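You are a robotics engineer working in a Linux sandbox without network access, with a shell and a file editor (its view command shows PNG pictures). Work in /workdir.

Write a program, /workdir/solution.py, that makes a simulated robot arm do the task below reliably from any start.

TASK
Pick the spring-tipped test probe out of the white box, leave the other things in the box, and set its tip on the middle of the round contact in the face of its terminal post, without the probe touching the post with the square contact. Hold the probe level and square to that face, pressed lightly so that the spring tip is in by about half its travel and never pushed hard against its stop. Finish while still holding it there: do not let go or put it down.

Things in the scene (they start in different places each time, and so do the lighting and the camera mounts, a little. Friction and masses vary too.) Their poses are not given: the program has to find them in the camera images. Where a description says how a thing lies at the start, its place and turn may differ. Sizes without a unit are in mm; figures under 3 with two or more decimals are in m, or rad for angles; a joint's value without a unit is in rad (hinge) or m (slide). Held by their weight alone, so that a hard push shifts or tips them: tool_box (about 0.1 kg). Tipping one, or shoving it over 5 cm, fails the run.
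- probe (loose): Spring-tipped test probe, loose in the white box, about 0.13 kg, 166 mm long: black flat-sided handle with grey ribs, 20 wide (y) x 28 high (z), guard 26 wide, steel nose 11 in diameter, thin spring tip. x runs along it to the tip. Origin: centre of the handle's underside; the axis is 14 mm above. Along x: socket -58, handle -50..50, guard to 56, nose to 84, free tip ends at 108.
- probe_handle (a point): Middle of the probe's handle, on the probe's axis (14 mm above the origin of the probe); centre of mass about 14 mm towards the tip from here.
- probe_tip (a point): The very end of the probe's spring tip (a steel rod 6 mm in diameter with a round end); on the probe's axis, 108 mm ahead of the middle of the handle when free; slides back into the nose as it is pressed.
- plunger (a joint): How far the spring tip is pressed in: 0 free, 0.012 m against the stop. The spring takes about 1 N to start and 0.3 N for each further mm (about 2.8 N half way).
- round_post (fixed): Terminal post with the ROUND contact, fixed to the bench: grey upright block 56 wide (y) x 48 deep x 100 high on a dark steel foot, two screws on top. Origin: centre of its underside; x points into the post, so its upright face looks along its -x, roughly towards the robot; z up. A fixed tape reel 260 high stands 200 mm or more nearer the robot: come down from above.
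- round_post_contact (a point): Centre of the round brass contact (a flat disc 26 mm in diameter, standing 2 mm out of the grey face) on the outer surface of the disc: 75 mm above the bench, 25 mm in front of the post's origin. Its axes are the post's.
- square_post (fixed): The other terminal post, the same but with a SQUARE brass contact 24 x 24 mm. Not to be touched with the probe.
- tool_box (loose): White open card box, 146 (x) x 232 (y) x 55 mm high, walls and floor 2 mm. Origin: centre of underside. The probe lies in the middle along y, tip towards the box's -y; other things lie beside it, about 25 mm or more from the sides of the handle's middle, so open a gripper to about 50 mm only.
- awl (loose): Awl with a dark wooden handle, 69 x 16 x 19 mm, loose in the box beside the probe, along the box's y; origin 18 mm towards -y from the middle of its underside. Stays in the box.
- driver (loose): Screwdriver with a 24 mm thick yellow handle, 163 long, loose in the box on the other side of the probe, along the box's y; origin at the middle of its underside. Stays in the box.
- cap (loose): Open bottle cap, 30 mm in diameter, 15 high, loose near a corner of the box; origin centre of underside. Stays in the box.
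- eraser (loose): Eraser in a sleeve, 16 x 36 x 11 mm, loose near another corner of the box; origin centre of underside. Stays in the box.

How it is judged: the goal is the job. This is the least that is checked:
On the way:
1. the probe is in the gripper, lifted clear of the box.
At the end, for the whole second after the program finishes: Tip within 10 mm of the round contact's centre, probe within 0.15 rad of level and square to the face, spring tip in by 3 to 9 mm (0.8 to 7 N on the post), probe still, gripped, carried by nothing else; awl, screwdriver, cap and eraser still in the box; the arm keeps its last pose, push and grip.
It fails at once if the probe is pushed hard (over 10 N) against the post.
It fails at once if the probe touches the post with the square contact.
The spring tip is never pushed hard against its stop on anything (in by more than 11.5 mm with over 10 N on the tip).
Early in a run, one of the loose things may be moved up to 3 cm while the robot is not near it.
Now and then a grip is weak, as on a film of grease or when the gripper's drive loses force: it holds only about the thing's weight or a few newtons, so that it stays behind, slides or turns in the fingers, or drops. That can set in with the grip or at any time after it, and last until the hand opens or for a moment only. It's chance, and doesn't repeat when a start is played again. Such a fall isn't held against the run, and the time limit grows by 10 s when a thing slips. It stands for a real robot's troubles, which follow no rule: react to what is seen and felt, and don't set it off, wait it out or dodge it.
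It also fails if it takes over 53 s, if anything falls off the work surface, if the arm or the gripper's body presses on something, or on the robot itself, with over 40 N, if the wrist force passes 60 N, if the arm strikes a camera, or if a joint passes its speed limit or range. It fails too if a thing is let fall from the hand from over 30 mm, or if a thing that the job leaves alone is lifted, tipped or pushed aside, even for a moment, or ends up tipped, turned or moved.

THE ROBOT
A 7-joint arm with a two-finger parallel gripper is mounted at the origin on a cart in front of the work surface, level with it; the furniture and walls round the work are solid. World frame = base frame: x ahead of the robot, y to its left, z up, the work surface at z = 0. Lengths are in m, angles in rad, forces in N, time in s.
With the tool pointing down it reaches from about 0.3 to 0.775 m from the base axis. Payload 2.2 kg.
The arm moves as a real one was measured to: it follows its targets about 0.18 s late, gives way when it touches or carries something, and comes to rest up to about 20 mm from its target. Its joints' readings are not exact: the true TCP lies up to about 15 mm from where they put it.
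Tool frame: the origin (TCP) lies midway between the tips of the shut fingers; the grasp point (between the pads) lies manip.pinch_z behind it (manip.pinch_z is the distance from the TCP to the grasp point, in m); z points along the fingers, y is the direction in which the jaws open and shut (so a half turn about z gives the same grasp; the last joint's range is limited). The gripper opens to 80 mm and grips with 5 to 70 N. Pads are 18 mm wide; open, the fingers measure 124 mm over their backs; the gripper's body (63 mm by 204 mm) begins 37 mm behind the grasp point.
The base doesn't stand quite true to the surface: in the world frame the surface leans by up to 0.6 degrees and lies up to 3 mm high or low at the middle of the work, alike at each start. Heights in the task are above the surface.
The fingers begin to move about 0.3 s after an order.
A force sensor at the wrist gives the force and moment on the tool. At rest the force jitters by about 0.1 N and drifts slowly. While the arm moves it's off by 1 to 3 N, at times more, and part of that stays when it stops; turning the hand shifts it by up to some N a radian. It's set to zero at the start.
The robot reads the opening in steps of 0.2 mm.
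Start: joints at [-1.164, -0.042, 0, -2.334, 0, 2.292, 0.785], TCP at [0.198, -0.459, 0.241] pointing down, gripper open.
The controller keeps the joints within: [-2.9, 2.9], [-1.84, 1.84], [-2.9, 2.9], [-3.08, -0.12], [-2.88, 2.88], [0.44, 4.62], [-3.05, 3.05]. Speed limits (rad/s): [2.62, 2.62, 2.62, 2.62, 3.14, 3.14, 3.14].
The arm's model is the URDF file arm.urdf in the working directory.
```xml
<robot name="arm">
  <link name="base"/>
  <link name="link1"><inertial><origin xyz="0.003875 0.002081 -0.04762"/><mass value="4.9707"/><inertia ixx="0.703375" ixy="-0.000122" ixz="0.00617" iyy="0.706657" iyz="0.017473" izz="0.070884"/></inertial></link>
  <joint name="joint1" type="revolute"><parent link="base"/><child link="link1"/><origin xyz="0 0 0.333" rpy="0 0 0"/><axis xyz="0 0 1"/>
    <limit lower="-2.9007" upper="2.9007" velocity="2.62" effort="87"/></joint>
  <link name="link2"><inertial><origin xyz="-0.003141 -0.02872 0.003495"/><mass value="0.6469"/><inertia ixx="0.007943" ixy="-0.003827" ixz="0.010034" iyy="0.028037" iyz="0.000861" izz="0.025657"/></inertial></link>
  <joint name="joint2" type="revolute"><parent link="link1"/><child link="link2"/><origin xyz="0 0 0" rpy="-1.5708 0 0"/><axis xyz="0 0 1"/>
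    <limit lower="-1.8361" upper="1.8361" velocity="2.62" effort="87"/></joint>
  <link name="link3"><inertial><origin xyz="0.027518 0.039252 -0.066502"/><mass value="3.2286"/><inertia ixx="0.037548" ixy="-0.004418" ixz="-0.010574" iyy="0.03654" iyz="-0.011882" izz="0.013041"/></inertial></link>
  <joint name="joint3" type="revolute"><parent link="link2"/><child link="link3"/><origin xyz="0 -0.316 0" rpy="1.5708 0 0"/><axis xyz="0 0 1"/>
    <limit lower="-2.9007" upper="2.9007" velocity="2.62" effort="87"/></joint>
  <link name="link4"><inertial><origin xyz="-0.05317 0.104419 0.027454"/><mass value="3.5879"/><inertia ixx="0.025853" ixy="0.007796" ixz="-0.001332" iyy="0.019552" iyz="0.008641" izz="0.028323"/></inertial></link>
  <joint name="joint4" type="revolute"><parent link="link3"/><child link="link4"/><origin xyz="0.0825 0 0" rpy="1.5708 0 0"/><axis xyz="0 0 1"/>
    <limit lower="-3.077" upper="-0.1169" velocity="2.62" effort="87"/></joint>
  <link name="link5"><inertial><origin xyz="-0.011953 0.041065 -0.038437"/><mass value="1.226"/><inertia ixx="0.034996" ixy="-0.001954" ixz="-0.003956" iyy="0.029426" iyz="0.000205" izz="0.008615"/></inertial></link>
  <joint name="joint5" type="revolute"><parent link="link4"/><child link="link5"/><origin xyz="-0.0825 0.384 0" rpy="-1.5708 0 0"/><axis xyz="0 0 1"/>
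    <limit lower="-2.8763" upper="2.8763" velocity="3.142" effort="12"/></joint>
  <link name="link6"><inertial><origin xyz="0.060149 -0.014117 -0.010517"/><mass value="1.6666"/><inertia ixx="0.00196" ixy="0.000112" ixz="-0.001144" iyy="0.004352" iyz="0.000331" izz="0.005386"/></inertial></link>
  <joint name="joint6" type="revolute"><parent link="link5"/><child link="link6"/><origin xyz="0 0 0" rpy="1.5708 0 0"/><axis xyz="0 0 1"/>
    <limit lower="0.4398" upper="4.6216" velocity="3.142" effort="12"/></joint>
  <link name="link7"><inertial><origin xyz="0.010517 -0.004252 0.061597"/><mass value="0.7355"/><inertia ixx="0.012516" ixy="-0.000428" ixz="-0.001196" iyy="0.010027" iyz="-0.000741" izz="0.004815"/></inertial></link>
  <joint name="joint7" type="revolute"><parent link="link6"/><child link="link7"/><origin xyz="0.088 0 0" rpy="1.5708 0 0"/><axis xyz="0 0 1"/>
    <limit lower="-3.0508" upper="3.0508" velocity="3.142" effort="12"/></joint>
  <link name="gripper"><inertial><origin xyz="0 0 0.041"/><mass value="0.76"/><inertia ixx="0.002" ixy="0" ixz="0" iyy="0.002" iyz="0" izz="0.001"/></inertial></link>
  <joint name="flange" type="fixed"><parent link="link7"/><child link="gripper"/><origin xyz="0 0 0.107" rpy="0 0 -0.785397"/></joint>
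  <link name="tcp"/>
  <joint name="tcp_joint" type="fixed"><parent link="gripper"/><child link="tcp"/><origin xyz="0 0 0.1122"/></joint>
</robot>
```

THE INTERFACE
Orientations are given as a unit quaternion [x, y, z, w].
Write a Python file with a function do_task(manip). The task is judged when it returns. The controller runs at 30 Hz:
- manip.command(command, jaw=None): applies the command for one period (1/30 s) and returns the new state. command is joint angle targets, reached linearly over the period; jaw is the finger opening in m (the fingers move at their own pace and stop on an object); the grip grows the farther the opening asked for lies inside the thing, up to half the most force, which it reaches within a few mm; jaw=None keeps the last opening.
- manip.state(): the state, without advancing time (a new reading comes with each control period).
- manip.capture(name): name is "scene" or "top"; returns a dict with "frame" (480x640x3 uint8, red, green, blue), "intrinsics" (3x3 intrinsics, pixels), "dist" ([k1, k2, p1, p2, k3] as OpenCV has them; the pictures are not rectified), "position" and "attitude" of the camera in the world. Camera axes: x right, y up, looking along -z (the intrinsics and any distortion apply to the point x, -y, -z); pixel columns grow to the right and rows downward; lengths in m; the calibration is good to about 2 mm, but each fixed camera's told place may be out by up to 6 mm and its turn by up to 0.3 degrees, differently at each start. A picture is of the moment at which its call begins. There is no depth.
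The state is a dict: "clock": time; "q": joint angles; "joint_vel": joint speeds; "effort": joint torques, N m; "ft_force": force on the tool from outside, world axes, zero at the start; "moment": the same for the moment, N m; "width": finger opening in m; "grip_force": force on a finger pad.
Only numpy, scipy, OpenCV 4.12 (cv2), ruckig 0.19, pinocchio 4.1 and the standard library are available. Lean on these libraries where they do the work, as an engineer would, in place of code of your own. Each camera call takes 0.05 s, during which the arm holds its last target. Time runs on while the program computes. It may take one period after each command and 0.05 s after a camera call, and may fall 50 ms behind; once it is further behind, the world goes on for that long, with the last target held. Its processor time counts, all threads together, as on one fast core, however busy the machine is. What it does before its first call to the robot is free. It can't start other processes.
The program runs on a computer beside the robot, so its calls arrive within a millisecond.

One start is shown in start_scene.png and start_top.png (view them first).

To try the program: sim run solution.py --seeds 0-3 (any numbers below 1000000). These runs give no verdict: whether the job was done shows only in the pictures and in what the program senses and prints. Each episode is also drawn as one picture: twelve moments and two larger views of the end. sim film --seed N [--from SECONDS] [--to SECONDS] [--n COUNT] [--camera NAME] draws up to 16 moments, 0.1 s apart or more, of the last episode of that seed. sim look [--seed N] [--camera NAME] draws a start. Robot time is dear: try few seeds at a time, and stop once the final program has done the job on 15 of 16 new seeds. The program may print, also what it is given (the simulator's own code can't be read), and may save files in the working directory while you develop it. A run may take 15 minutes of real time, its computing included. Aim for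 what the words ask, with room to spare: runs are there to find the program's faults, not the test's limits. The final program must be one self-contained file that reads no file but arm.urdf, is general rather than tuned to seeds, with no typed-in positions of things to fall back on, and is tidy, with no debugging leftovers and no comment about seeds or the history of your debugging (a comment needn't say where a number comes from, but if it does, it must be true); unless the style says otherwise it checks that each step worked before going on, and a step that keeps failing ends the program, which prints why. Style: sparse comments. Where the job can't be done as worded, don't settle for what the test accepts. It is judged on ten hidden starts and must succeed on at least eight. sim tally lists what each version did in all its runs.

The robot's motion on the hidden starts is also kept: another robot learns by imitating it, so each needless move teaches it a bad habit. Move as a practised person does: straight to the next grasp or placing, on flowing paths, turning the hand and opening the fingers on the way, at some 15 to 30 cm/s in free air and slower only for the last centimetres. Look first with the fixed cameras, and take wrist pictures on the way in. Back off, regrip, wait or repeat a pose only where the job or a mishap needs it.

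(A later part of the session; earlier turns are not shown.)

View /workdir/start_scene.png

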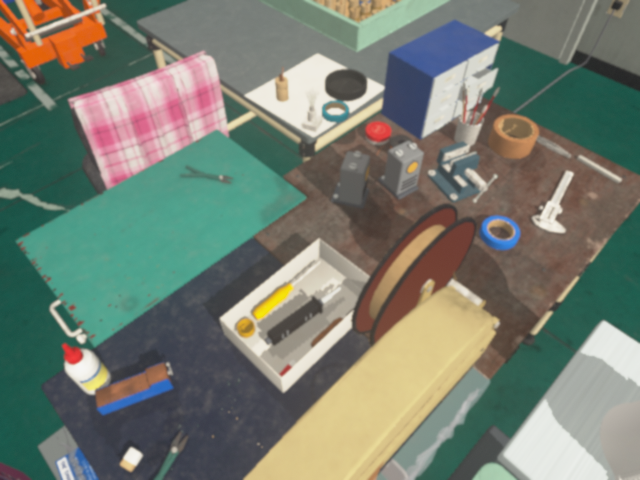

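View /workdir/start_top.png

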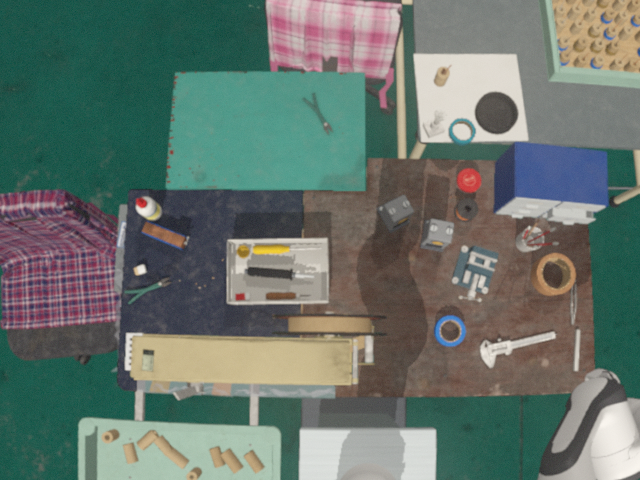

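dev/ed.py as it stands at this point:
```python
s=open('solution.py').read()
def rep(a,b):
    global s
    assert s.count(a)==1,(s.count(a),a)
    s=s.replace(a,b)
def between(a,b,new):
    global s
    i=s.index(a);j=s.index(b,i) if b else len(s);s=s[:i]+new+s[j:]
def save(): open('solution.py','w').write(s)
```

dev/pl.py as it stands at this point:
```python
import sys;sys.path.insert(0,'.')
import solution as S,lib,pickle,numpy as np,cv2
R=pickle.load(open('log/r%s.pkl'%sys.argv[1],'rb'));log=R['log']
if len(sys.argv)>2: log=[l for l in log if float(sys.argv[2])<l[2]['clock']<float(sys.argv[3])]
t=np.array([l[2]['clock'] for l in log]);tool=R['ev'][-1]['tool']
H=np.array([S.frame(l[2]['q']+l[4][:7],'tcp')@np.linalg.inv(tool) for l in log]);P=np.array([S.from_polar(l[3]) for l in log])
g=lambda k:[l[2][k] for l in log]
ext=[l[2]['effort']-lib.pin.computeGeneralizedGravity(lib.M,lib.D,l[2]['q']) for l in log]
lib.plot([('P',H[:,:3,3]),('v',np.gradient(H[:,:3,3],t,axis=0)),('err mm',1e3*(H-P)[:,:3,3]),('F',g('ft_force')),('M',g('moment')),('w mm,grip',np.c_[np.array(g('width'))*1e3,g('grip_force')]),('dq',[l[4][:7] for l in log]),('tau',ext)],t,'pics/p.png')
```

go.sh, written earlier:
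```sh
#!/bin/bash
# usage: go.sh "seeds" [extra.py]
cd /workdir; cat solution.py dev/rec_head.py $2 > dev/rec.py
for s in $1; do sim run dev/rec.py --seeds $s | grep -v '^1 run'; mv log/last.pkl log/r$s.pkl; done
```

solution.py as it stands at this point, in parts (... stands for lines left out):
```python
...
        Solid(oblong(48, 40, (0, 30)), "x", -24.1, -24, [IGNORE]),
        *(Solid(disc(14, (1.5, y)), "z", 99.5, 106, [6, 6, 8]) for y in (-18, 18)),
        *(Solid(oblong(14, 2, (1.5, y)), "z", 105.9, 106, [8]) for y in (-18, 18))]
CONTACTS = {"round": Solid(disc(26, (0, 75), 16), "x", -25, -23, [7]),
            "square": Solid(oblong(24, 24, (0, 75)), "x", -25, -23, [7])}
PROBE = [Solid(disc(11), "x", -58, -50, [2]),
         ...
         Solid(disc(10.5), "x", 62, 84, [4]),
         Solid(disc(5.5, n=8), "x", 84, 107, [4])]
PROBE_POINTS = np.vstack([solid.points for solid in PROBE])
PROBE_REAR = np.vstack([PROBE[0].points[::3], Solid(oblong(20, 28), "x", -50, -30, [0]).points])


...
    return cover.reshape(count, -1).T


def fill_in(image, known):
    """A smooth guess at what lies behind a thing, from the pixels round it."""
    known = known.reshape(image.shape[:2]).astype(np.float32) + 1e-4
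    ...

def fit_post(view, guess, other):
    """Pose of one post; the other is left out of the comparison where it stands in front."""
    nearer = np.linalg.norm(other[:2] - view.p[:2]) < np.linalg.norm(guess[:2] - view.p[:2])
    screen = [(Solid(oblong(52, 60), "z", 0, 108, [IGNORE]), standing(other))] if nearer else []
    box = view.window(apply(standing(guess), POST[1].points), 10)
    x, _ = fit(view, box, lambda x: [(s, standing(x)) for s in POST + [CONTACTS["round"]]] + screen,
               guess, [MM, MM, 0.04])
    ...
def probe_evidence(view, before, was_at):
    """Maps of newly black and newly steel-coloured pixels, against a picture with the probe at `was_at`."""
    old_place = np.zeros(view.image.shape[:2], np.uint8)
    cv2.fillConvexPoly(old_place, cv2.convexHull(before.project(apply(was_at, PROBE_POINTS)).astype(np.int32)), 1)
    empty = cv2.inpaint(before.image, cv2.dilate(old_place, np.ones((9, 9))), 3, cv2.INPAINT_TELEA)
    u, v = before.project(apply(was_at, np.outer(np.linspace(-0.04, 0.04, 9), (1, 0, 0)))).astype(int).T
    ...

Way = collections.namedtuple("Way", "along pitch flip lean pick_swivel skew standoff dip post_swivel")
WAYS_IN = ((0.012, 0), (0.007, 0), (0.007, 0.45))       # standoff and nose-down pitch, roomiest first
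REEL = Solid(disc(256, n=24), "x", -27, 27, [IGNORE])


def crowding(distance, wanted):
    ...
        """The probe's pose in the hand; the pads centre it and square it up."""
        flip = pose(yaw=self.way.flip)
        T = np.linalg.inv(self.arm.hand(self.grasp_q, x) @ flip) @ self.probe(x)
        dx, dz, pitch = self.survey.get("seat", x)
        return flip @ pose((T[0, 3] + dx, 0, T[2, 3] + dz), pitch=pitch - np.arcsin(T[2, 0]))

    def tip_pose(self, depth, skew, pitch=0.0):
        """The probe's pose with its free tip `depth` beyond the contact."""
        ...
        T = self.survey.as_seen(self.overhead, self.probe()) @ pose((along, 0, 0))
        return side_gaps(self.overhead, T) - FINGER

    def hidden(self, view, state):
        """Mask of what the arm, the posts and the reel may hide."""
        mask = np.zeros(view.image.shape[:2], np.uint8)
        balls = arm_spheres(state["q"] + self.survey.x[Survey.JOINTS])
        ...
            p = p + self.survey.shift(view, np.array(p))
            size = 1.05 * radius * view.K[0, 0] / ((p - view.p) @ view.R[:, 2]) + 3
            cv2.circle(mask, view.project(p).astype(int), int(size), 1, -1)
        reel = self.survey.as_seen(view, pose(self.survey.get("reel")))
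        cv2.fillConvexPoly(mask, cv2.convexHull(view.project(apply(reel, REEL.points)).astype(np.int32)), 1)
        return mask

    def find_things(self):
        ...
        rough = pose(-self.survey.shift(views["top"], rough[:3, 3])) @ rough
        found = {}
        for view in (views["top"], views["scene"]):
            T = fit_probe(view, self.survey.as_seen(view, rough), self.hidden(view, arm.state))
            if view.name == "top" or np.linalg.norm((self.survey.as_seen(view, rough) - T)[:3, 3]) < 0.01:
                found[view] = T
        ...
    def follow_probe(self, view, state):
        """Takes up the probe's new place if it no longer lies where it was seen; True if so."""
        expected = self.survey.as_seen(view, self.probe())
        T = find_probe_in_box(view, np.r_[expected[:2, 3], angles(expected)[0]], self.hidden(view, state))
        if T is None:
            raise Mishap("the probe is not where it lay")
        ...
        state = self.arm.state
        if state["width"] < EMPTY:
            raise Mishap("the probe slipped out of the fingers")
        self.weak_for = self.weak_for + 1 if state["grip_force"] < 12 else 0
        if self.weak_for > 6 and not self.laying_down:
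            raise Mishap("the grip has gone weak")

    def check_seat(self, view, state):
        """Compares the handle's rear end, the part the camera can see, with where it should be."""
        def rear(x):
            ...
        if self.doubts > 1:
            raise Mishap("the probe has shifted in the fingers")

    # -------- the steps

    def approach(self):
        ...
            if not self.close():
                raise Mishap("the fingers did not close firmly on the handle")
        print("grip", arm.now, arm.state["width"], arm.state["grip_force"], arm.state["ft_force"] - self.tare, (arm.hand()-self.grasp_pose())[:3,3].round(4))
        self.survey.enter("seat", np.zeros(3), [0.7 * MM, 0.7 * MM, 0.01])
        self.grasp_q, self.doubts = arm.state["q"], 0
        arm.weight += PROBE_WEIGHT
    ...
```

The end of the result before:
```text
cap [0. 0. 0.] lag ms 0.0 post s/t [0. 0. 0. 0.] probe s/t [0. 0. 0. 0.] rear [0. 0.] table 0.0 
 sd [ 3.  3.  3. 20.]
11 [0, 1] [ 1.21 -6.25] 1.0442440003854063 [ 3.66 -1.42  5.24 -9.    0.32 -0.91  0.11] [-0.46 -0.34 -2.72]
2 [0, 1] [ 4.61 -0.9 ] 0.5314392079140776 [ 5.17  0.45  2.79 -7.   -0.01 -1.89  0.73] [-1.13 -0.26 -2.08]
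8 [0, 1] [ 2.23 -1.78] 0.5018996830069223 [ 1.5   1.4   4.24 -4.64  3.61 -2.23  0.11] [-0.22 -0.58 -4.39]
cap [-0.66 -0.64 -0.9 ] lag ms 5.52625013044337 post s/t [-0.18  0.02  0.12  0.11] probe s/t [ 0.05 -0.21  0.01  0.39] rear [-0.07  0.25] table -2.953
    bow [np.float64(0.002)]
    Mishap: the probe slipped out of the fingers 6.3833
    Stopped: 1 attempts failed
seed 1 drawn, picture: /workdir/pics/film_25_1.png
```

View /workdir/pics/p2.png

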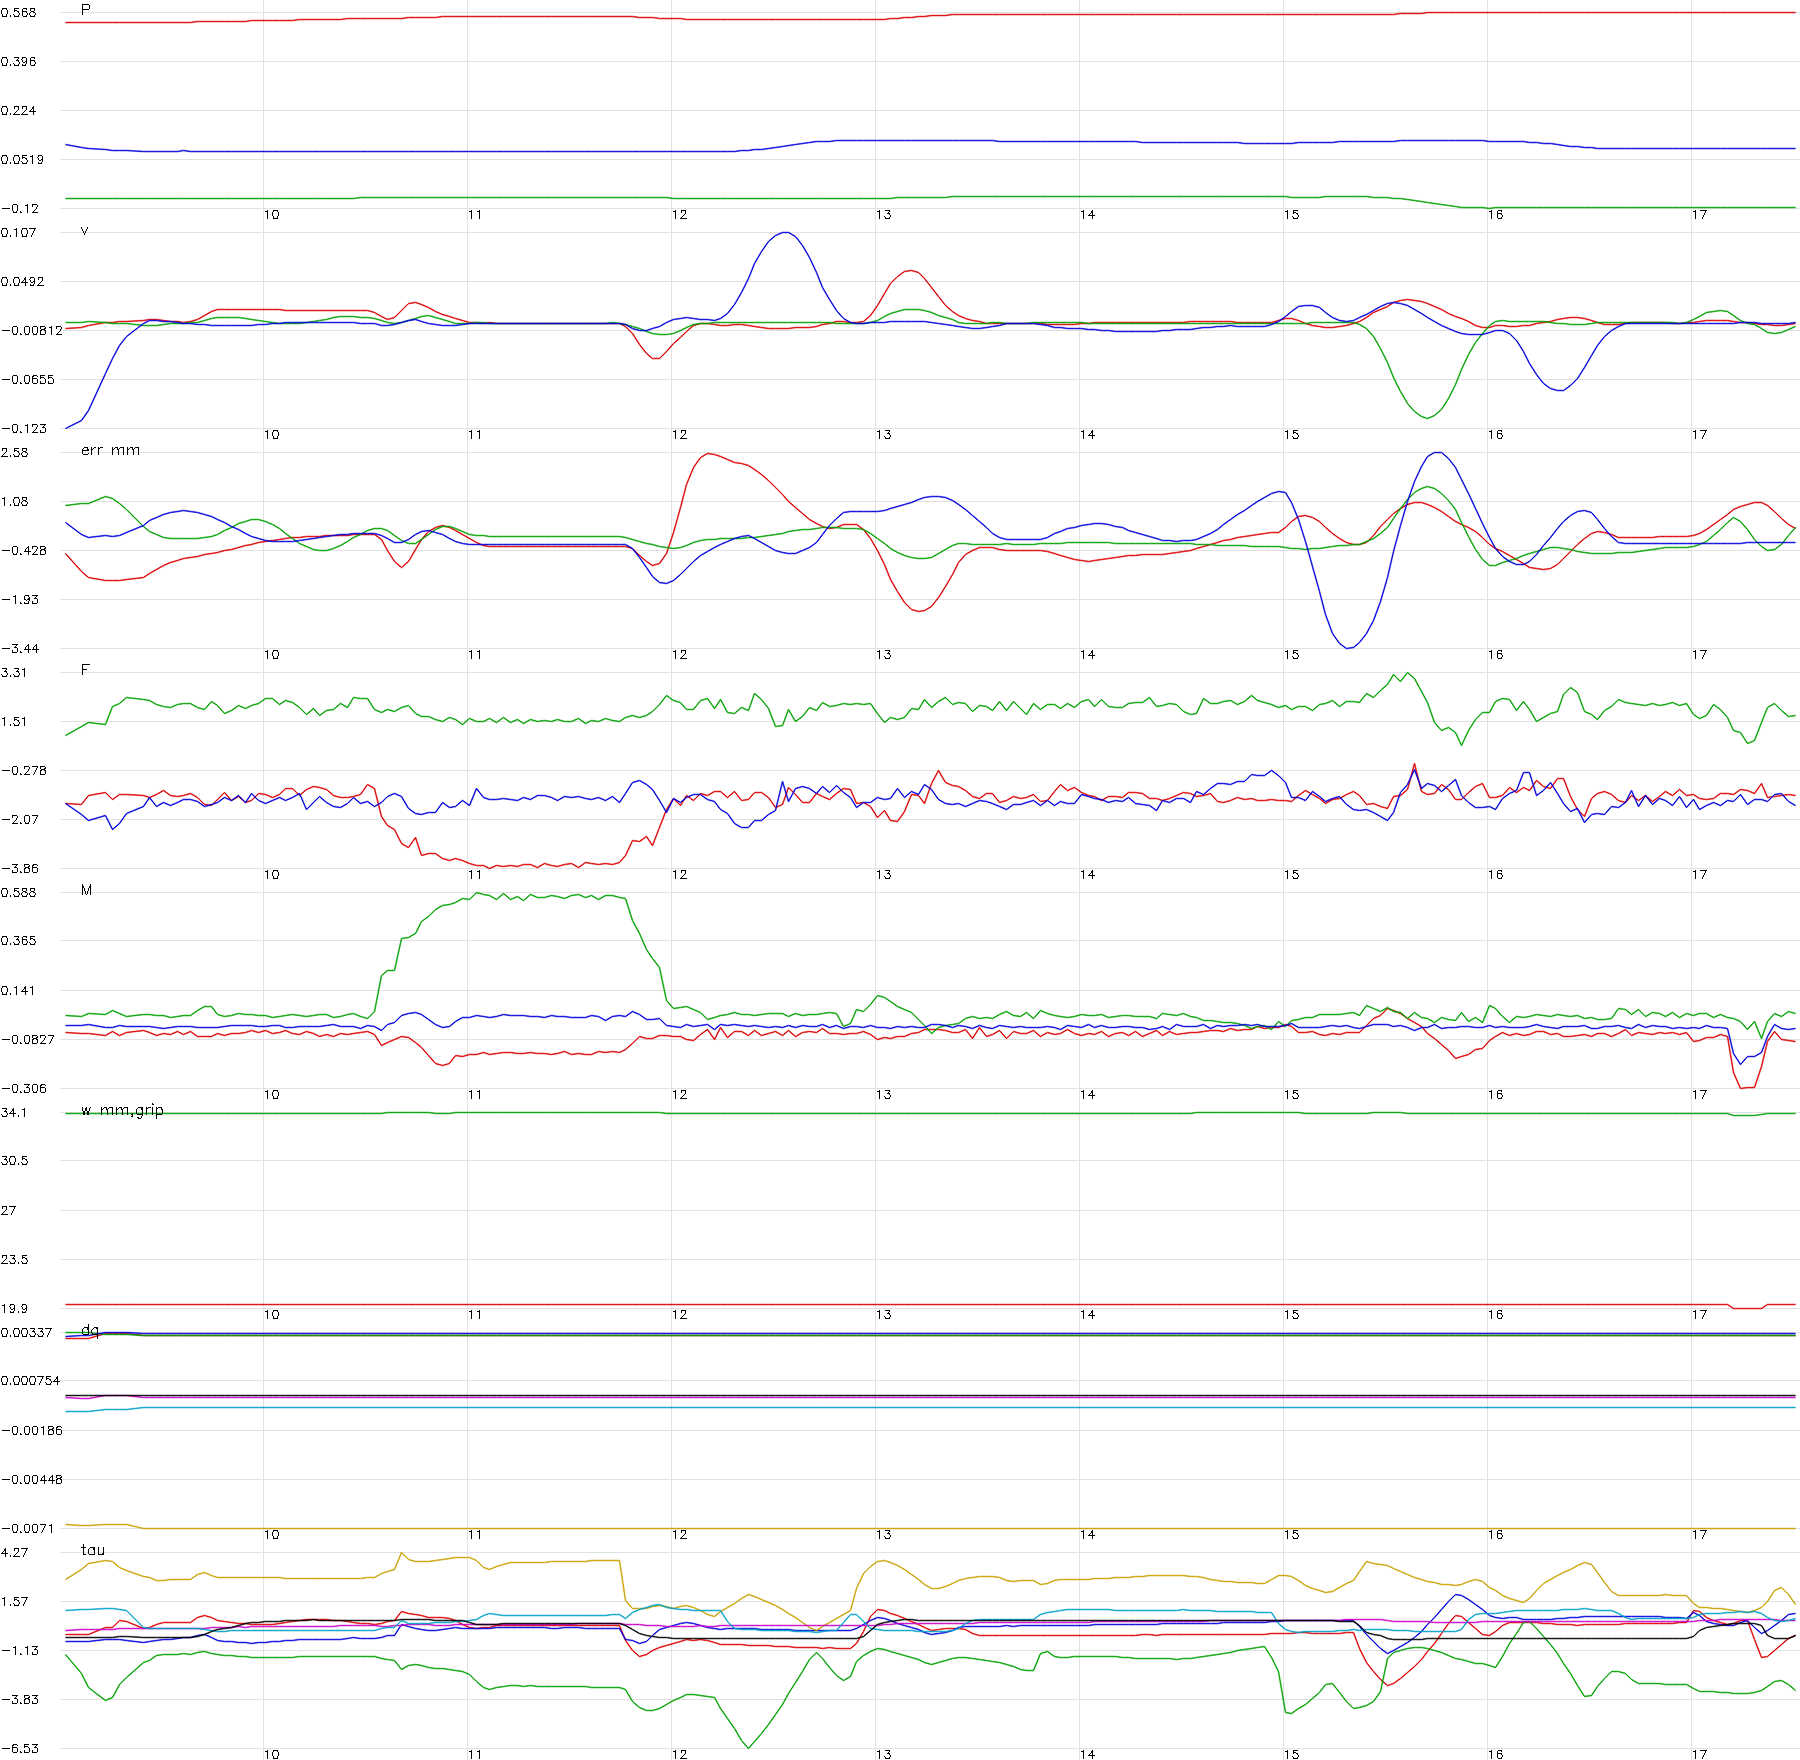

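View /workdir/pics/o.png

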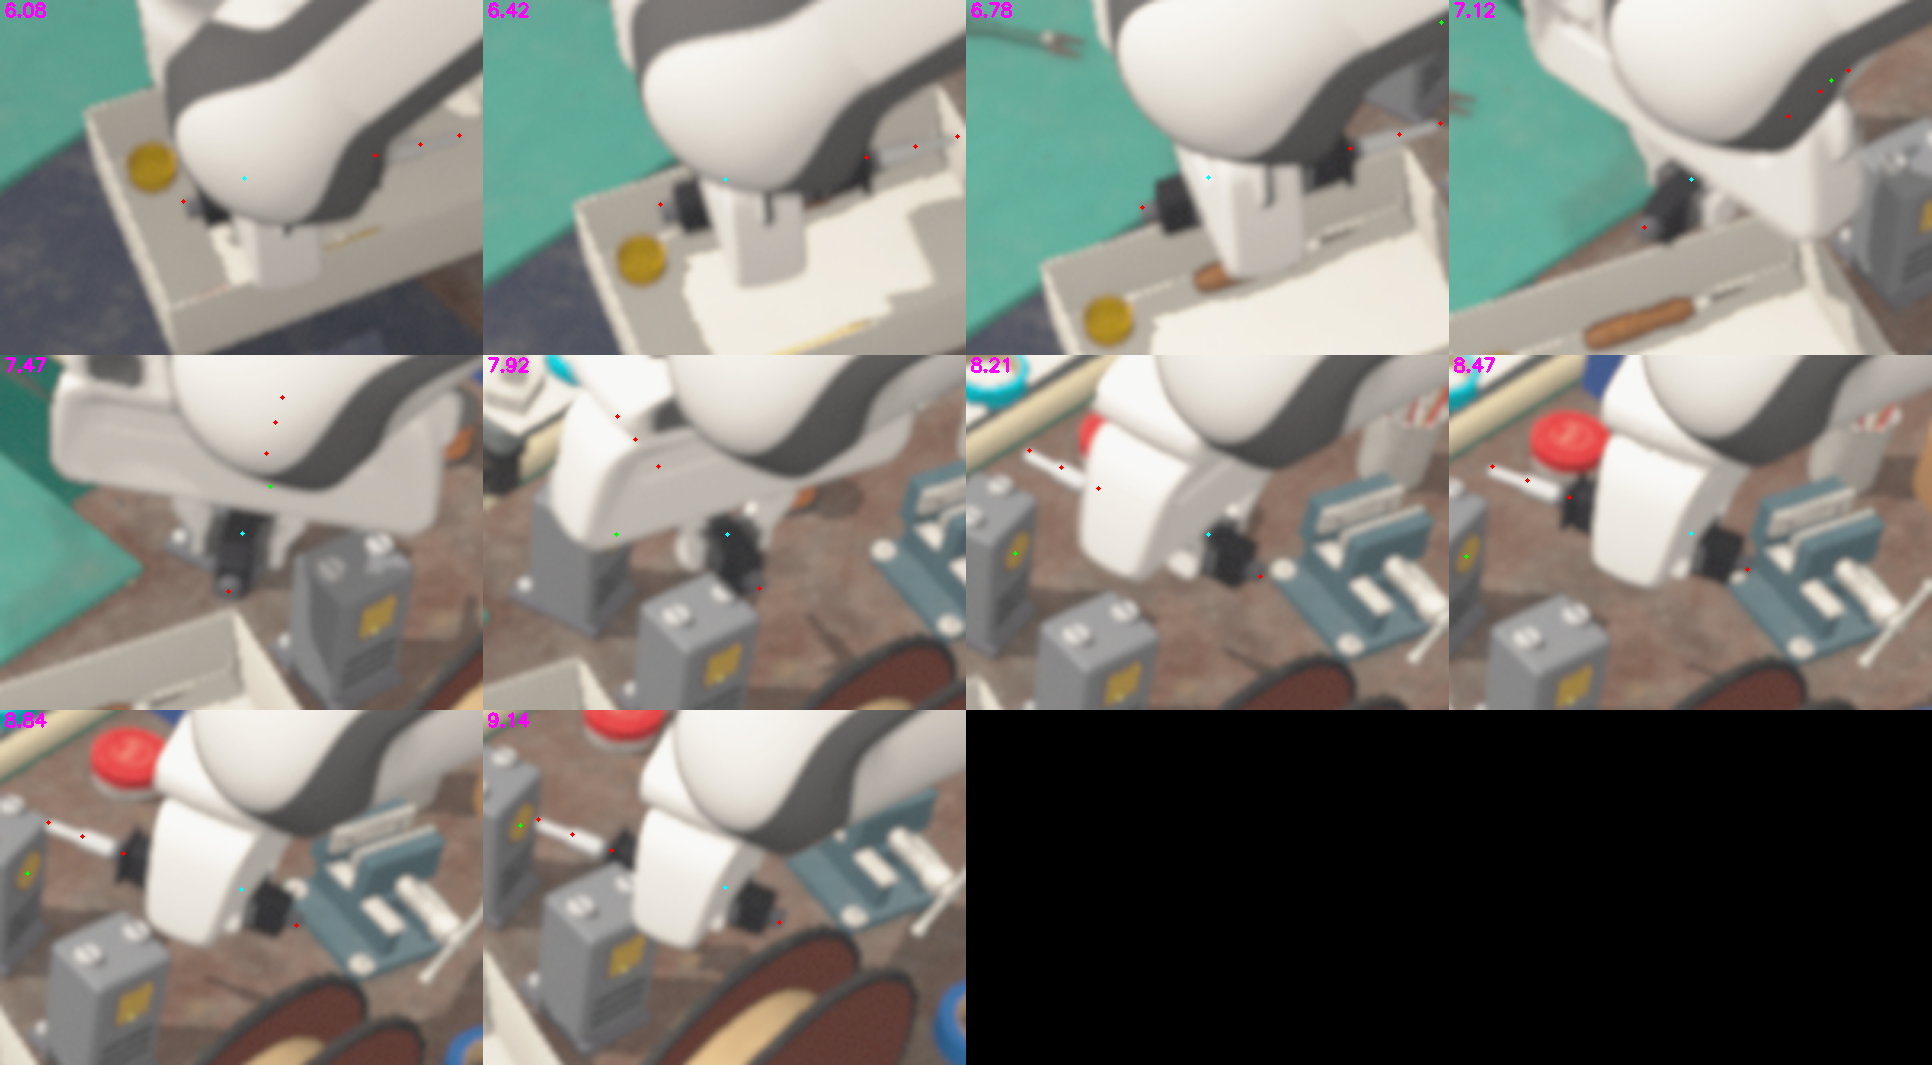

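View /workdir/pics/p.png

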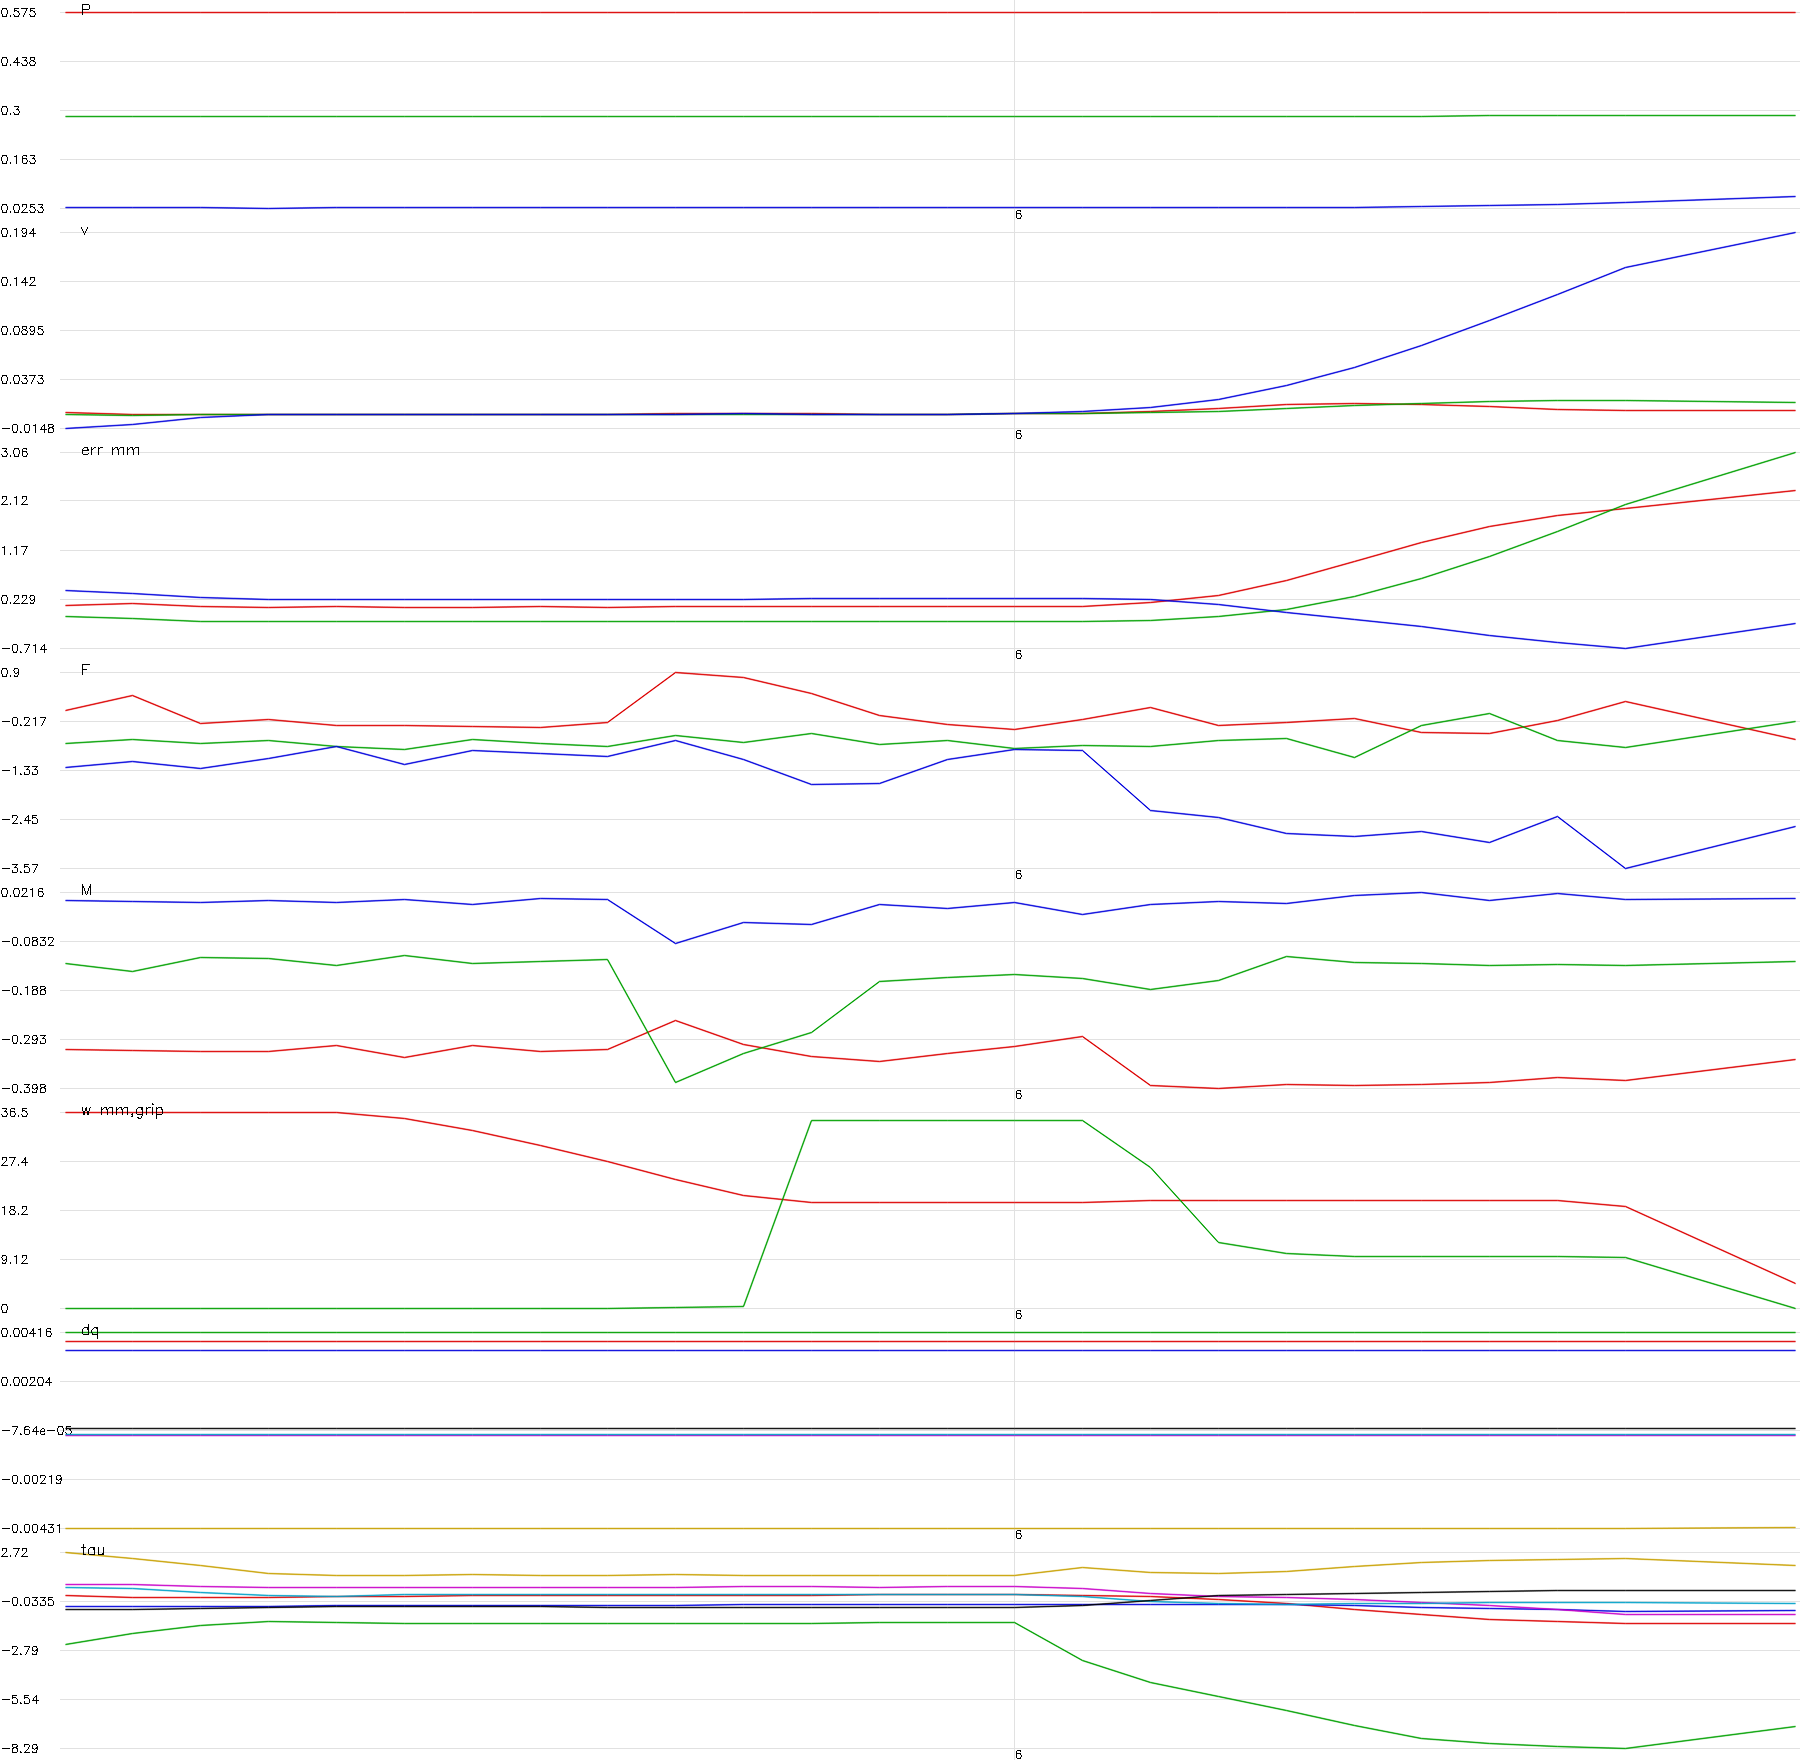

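```bash
cd /workdir; python3 - <<'E'
import sys;sys.path.insert(0,'dev')
from ed import *
between('    def check_seat','    # -------- the steps','''    def sight_end(self, view, state, outline):
        """Finds one end of the held probe. None if it is hidden, else whether it is where it should be."""
        def locate(x):
            return apply(self.arm.hand(state["q"], x) @ self.held(x), outline.mean(0))
        T = self.survey.as_seen(view, self.arm.hand(state["q"]) @ self.held())
        points = apply(T, outline)
        hidden = self.hidden(view, state, points.mean(0))
        u, v = view.project(points).astype(int).clip(0, np.array(hidden.shape[::-1]) - 1).T
        if T[2, 3] < self.probe()[2, 3] + 0.015 or hidden[v, u].mean() > 0.15:
            return None
        pixel = view.R[:, :2] * np.linalg.norm(view.p - T[:3, 3]) / view.K[0, 0]
        shift, colours = fit(view, view.window(points, 12), lambda x: probe_parts(view, pose(pixel @ x) @ T),
                             np.zeros(2), [0.6, 0.6], hidden)
        speed = np.linalg.norm(jacobian(state["q"], "tcp")[:3] @ state["joint_vel"])
        print("seat", round(state["clock"], 2), "rear" if outline is PROBE_REAR else "NOSE", shift.round(1), colours[3:].max(1).round())
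        coloured = colours[3].max() < 30 if outline is PROBE_REAR else colours[4].min() > 60
        return (coloured and np.linalg.norm(shift) < 2.6
                and self.survey.observe(view, view.project(points.mean(0)) + shift, locate, 0.8 + 3 * speed))

    def check_seat(self, view, state):
        seated = self.sight_end(view, state, PROBE_REAR)
        self.sight_end(view, state, PROBE_NOSE)
        if seated is not None:
            self.doubts = 0 if seated else self.doubts + 1
        if self.doubts > 1:
            raise Mishap("the probe has shifted in the fingers")

''')
rep('''PROBE_REAR = np''','''PROBE_NOSE = PROBE[-1].points
PROBE_REAR = np''')
rep('''        dx, dz, pitch = self.survey.get("seat", x)
        return flip @ pose((T[0, 3] + dx, 0, T[2, 3] + dz), pitch=pitch - np.arcsin(T[2, 0]))
''','''        dx, dz, yaw, pitch = self.survey.get("seat", x)
        return flip @ pose((dx, 0, dz), yaw, pitch) @ pose((T[0, 3], 0, T[2, 3]), pitch=-np.arcsin(T[2, 0]))
''')
rep('np.zeros(3), [0.7 * MM, 0.7 * MM, 0.01])','np.zeros(4), [0.7 * MM, 0.7 * MM, 0.012, 0.01])')
rep('''    def hidden(self, view, state):
        """Mask of what the arm, the posts and the reel may hide."""''','''    def hidden(self, view, state, place):
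        """Mask of where the arm, the posts and the reel may hide a thing at `place`."""''')
rep('''        reel = self.survey.as_seen(view, pose(self.survey.get("reel")))
        cv2.fillConvexPoly(mask, cv2.convexHull(view.project(apply(reel, REEL.points)).astype(np.int32)), 1)
''','''        screens = [(REEL, pose(self.survey.get("reel")))]
        screens += [(POST_OUTLINE, T) for T in map(self.post, CONTACTS) if in_front(view, T[:3, 3], place)]
        for solid, T in screens:
            fill_hull(mask, view.project(apply(self.survey.as_seen(view, T), solid.points)))
''')
rep('self.hidden(view, arm.state))','self.hidden(view, arm.state, rough[:3, 3]))')
rep('''        T = find_probe_in_box(view, np.r_[expected[:2, 3], angles(expected)[0]], self.hidden(view, state))''','''        near = np.r_[expected[:2, 3], angles(expected)[0]]
        T = find_probe_in_box(view, near, self.hidden(view, state, expected[:3, 3]))''')
rep('''    nearer = np.linalg.norm(other[:2] - view.p[:2]) < np.linalg.norm(guess[:2] - view.p[:2])
    screen = [(Solid(oblong(52, 60), "z", 0, 108, [IGNORE]), standing(other))] if nearer else []
''','''    screen = [(POST_OUTLINE, standing(other))] if in_front(view, other, guess) else []
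''')
rep('''REEL = Solid(disc(256, n=24), "x", -27, 27, [IGNORE])
''','')
rep('''CONTACTS = {''','''POST_OUTLINE = Solid(oblong(52, 60), "z", 0, 108, [IGNORE])
REEL = Solid(disc(256, n=24), "x", -27, 27, [IGNORE])
CONTACTS = {''')
rep('''def fill_in(''','''def in_front(view, a, b):
    return np.linalg.norm(a[:2] - view.p[:2]) < np.linalg.norm(b[:2] - view.p[:2])


def fill_hull(mask, pixels):
    cv2.fillConvexPoly(mask, cv2.convexHull(pixels.astype(np.int32)), 1)


def fill_in(''')
rep("cv2.fillConvexPoly(old_place, cv2.convexHull(before.project(apply(was_at, PROBE_POINTS)).astype(np.int32)), 1)","fill_hull(old_place, before.project(apply(was_at, PROBE_POINTS)))")
rep('state["grip_force"] < 12','state["grip_force"] < 20')
save()
E
dev/go.sh 1 dev/x_one.py | tail -14;python3 dev/pl.py 1 5.5 12
```

View /workdir/pics/p.png

```text
  peaks (forces smoothed over 0.04 s; joint_speed as a share of its limit): {'wrist_N': 4.44, 'joint_speed': 0.61}
  printed:
    plan [1.8308e+01 9.0000e-03] [ 0.014  0.24   0.    -0.     0.    -0.035  0.007  0.45   0.   ] [0.046 0.009]
    bow [np.float64(0.076)]
    recheck [ 0.3 -0.5  0. ] 0.009
    play [0.008  0.0085]
    grip 5.393333333333325 0.01968 34.912442564964294 [-0.32228794  0.76869196 -0.16278501] [ 0.0002 -0.0001  0.0002]
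    bow [np.float64(0.002)]
    seat 6.67 rear [0.1 0. ] [ 6. 44.]
    seat 7.03 rear [ 0.  -0.3] [ 5. 46.]
    seat 7.38 rear [-1.6 -0.9] [ 2. 21.]
    Mishap: the probe met something on the way down 8.375
    Stopped: 1 attempts failed
seed 1 drawn, picture: /workdir/pics/film_26_1.png
```

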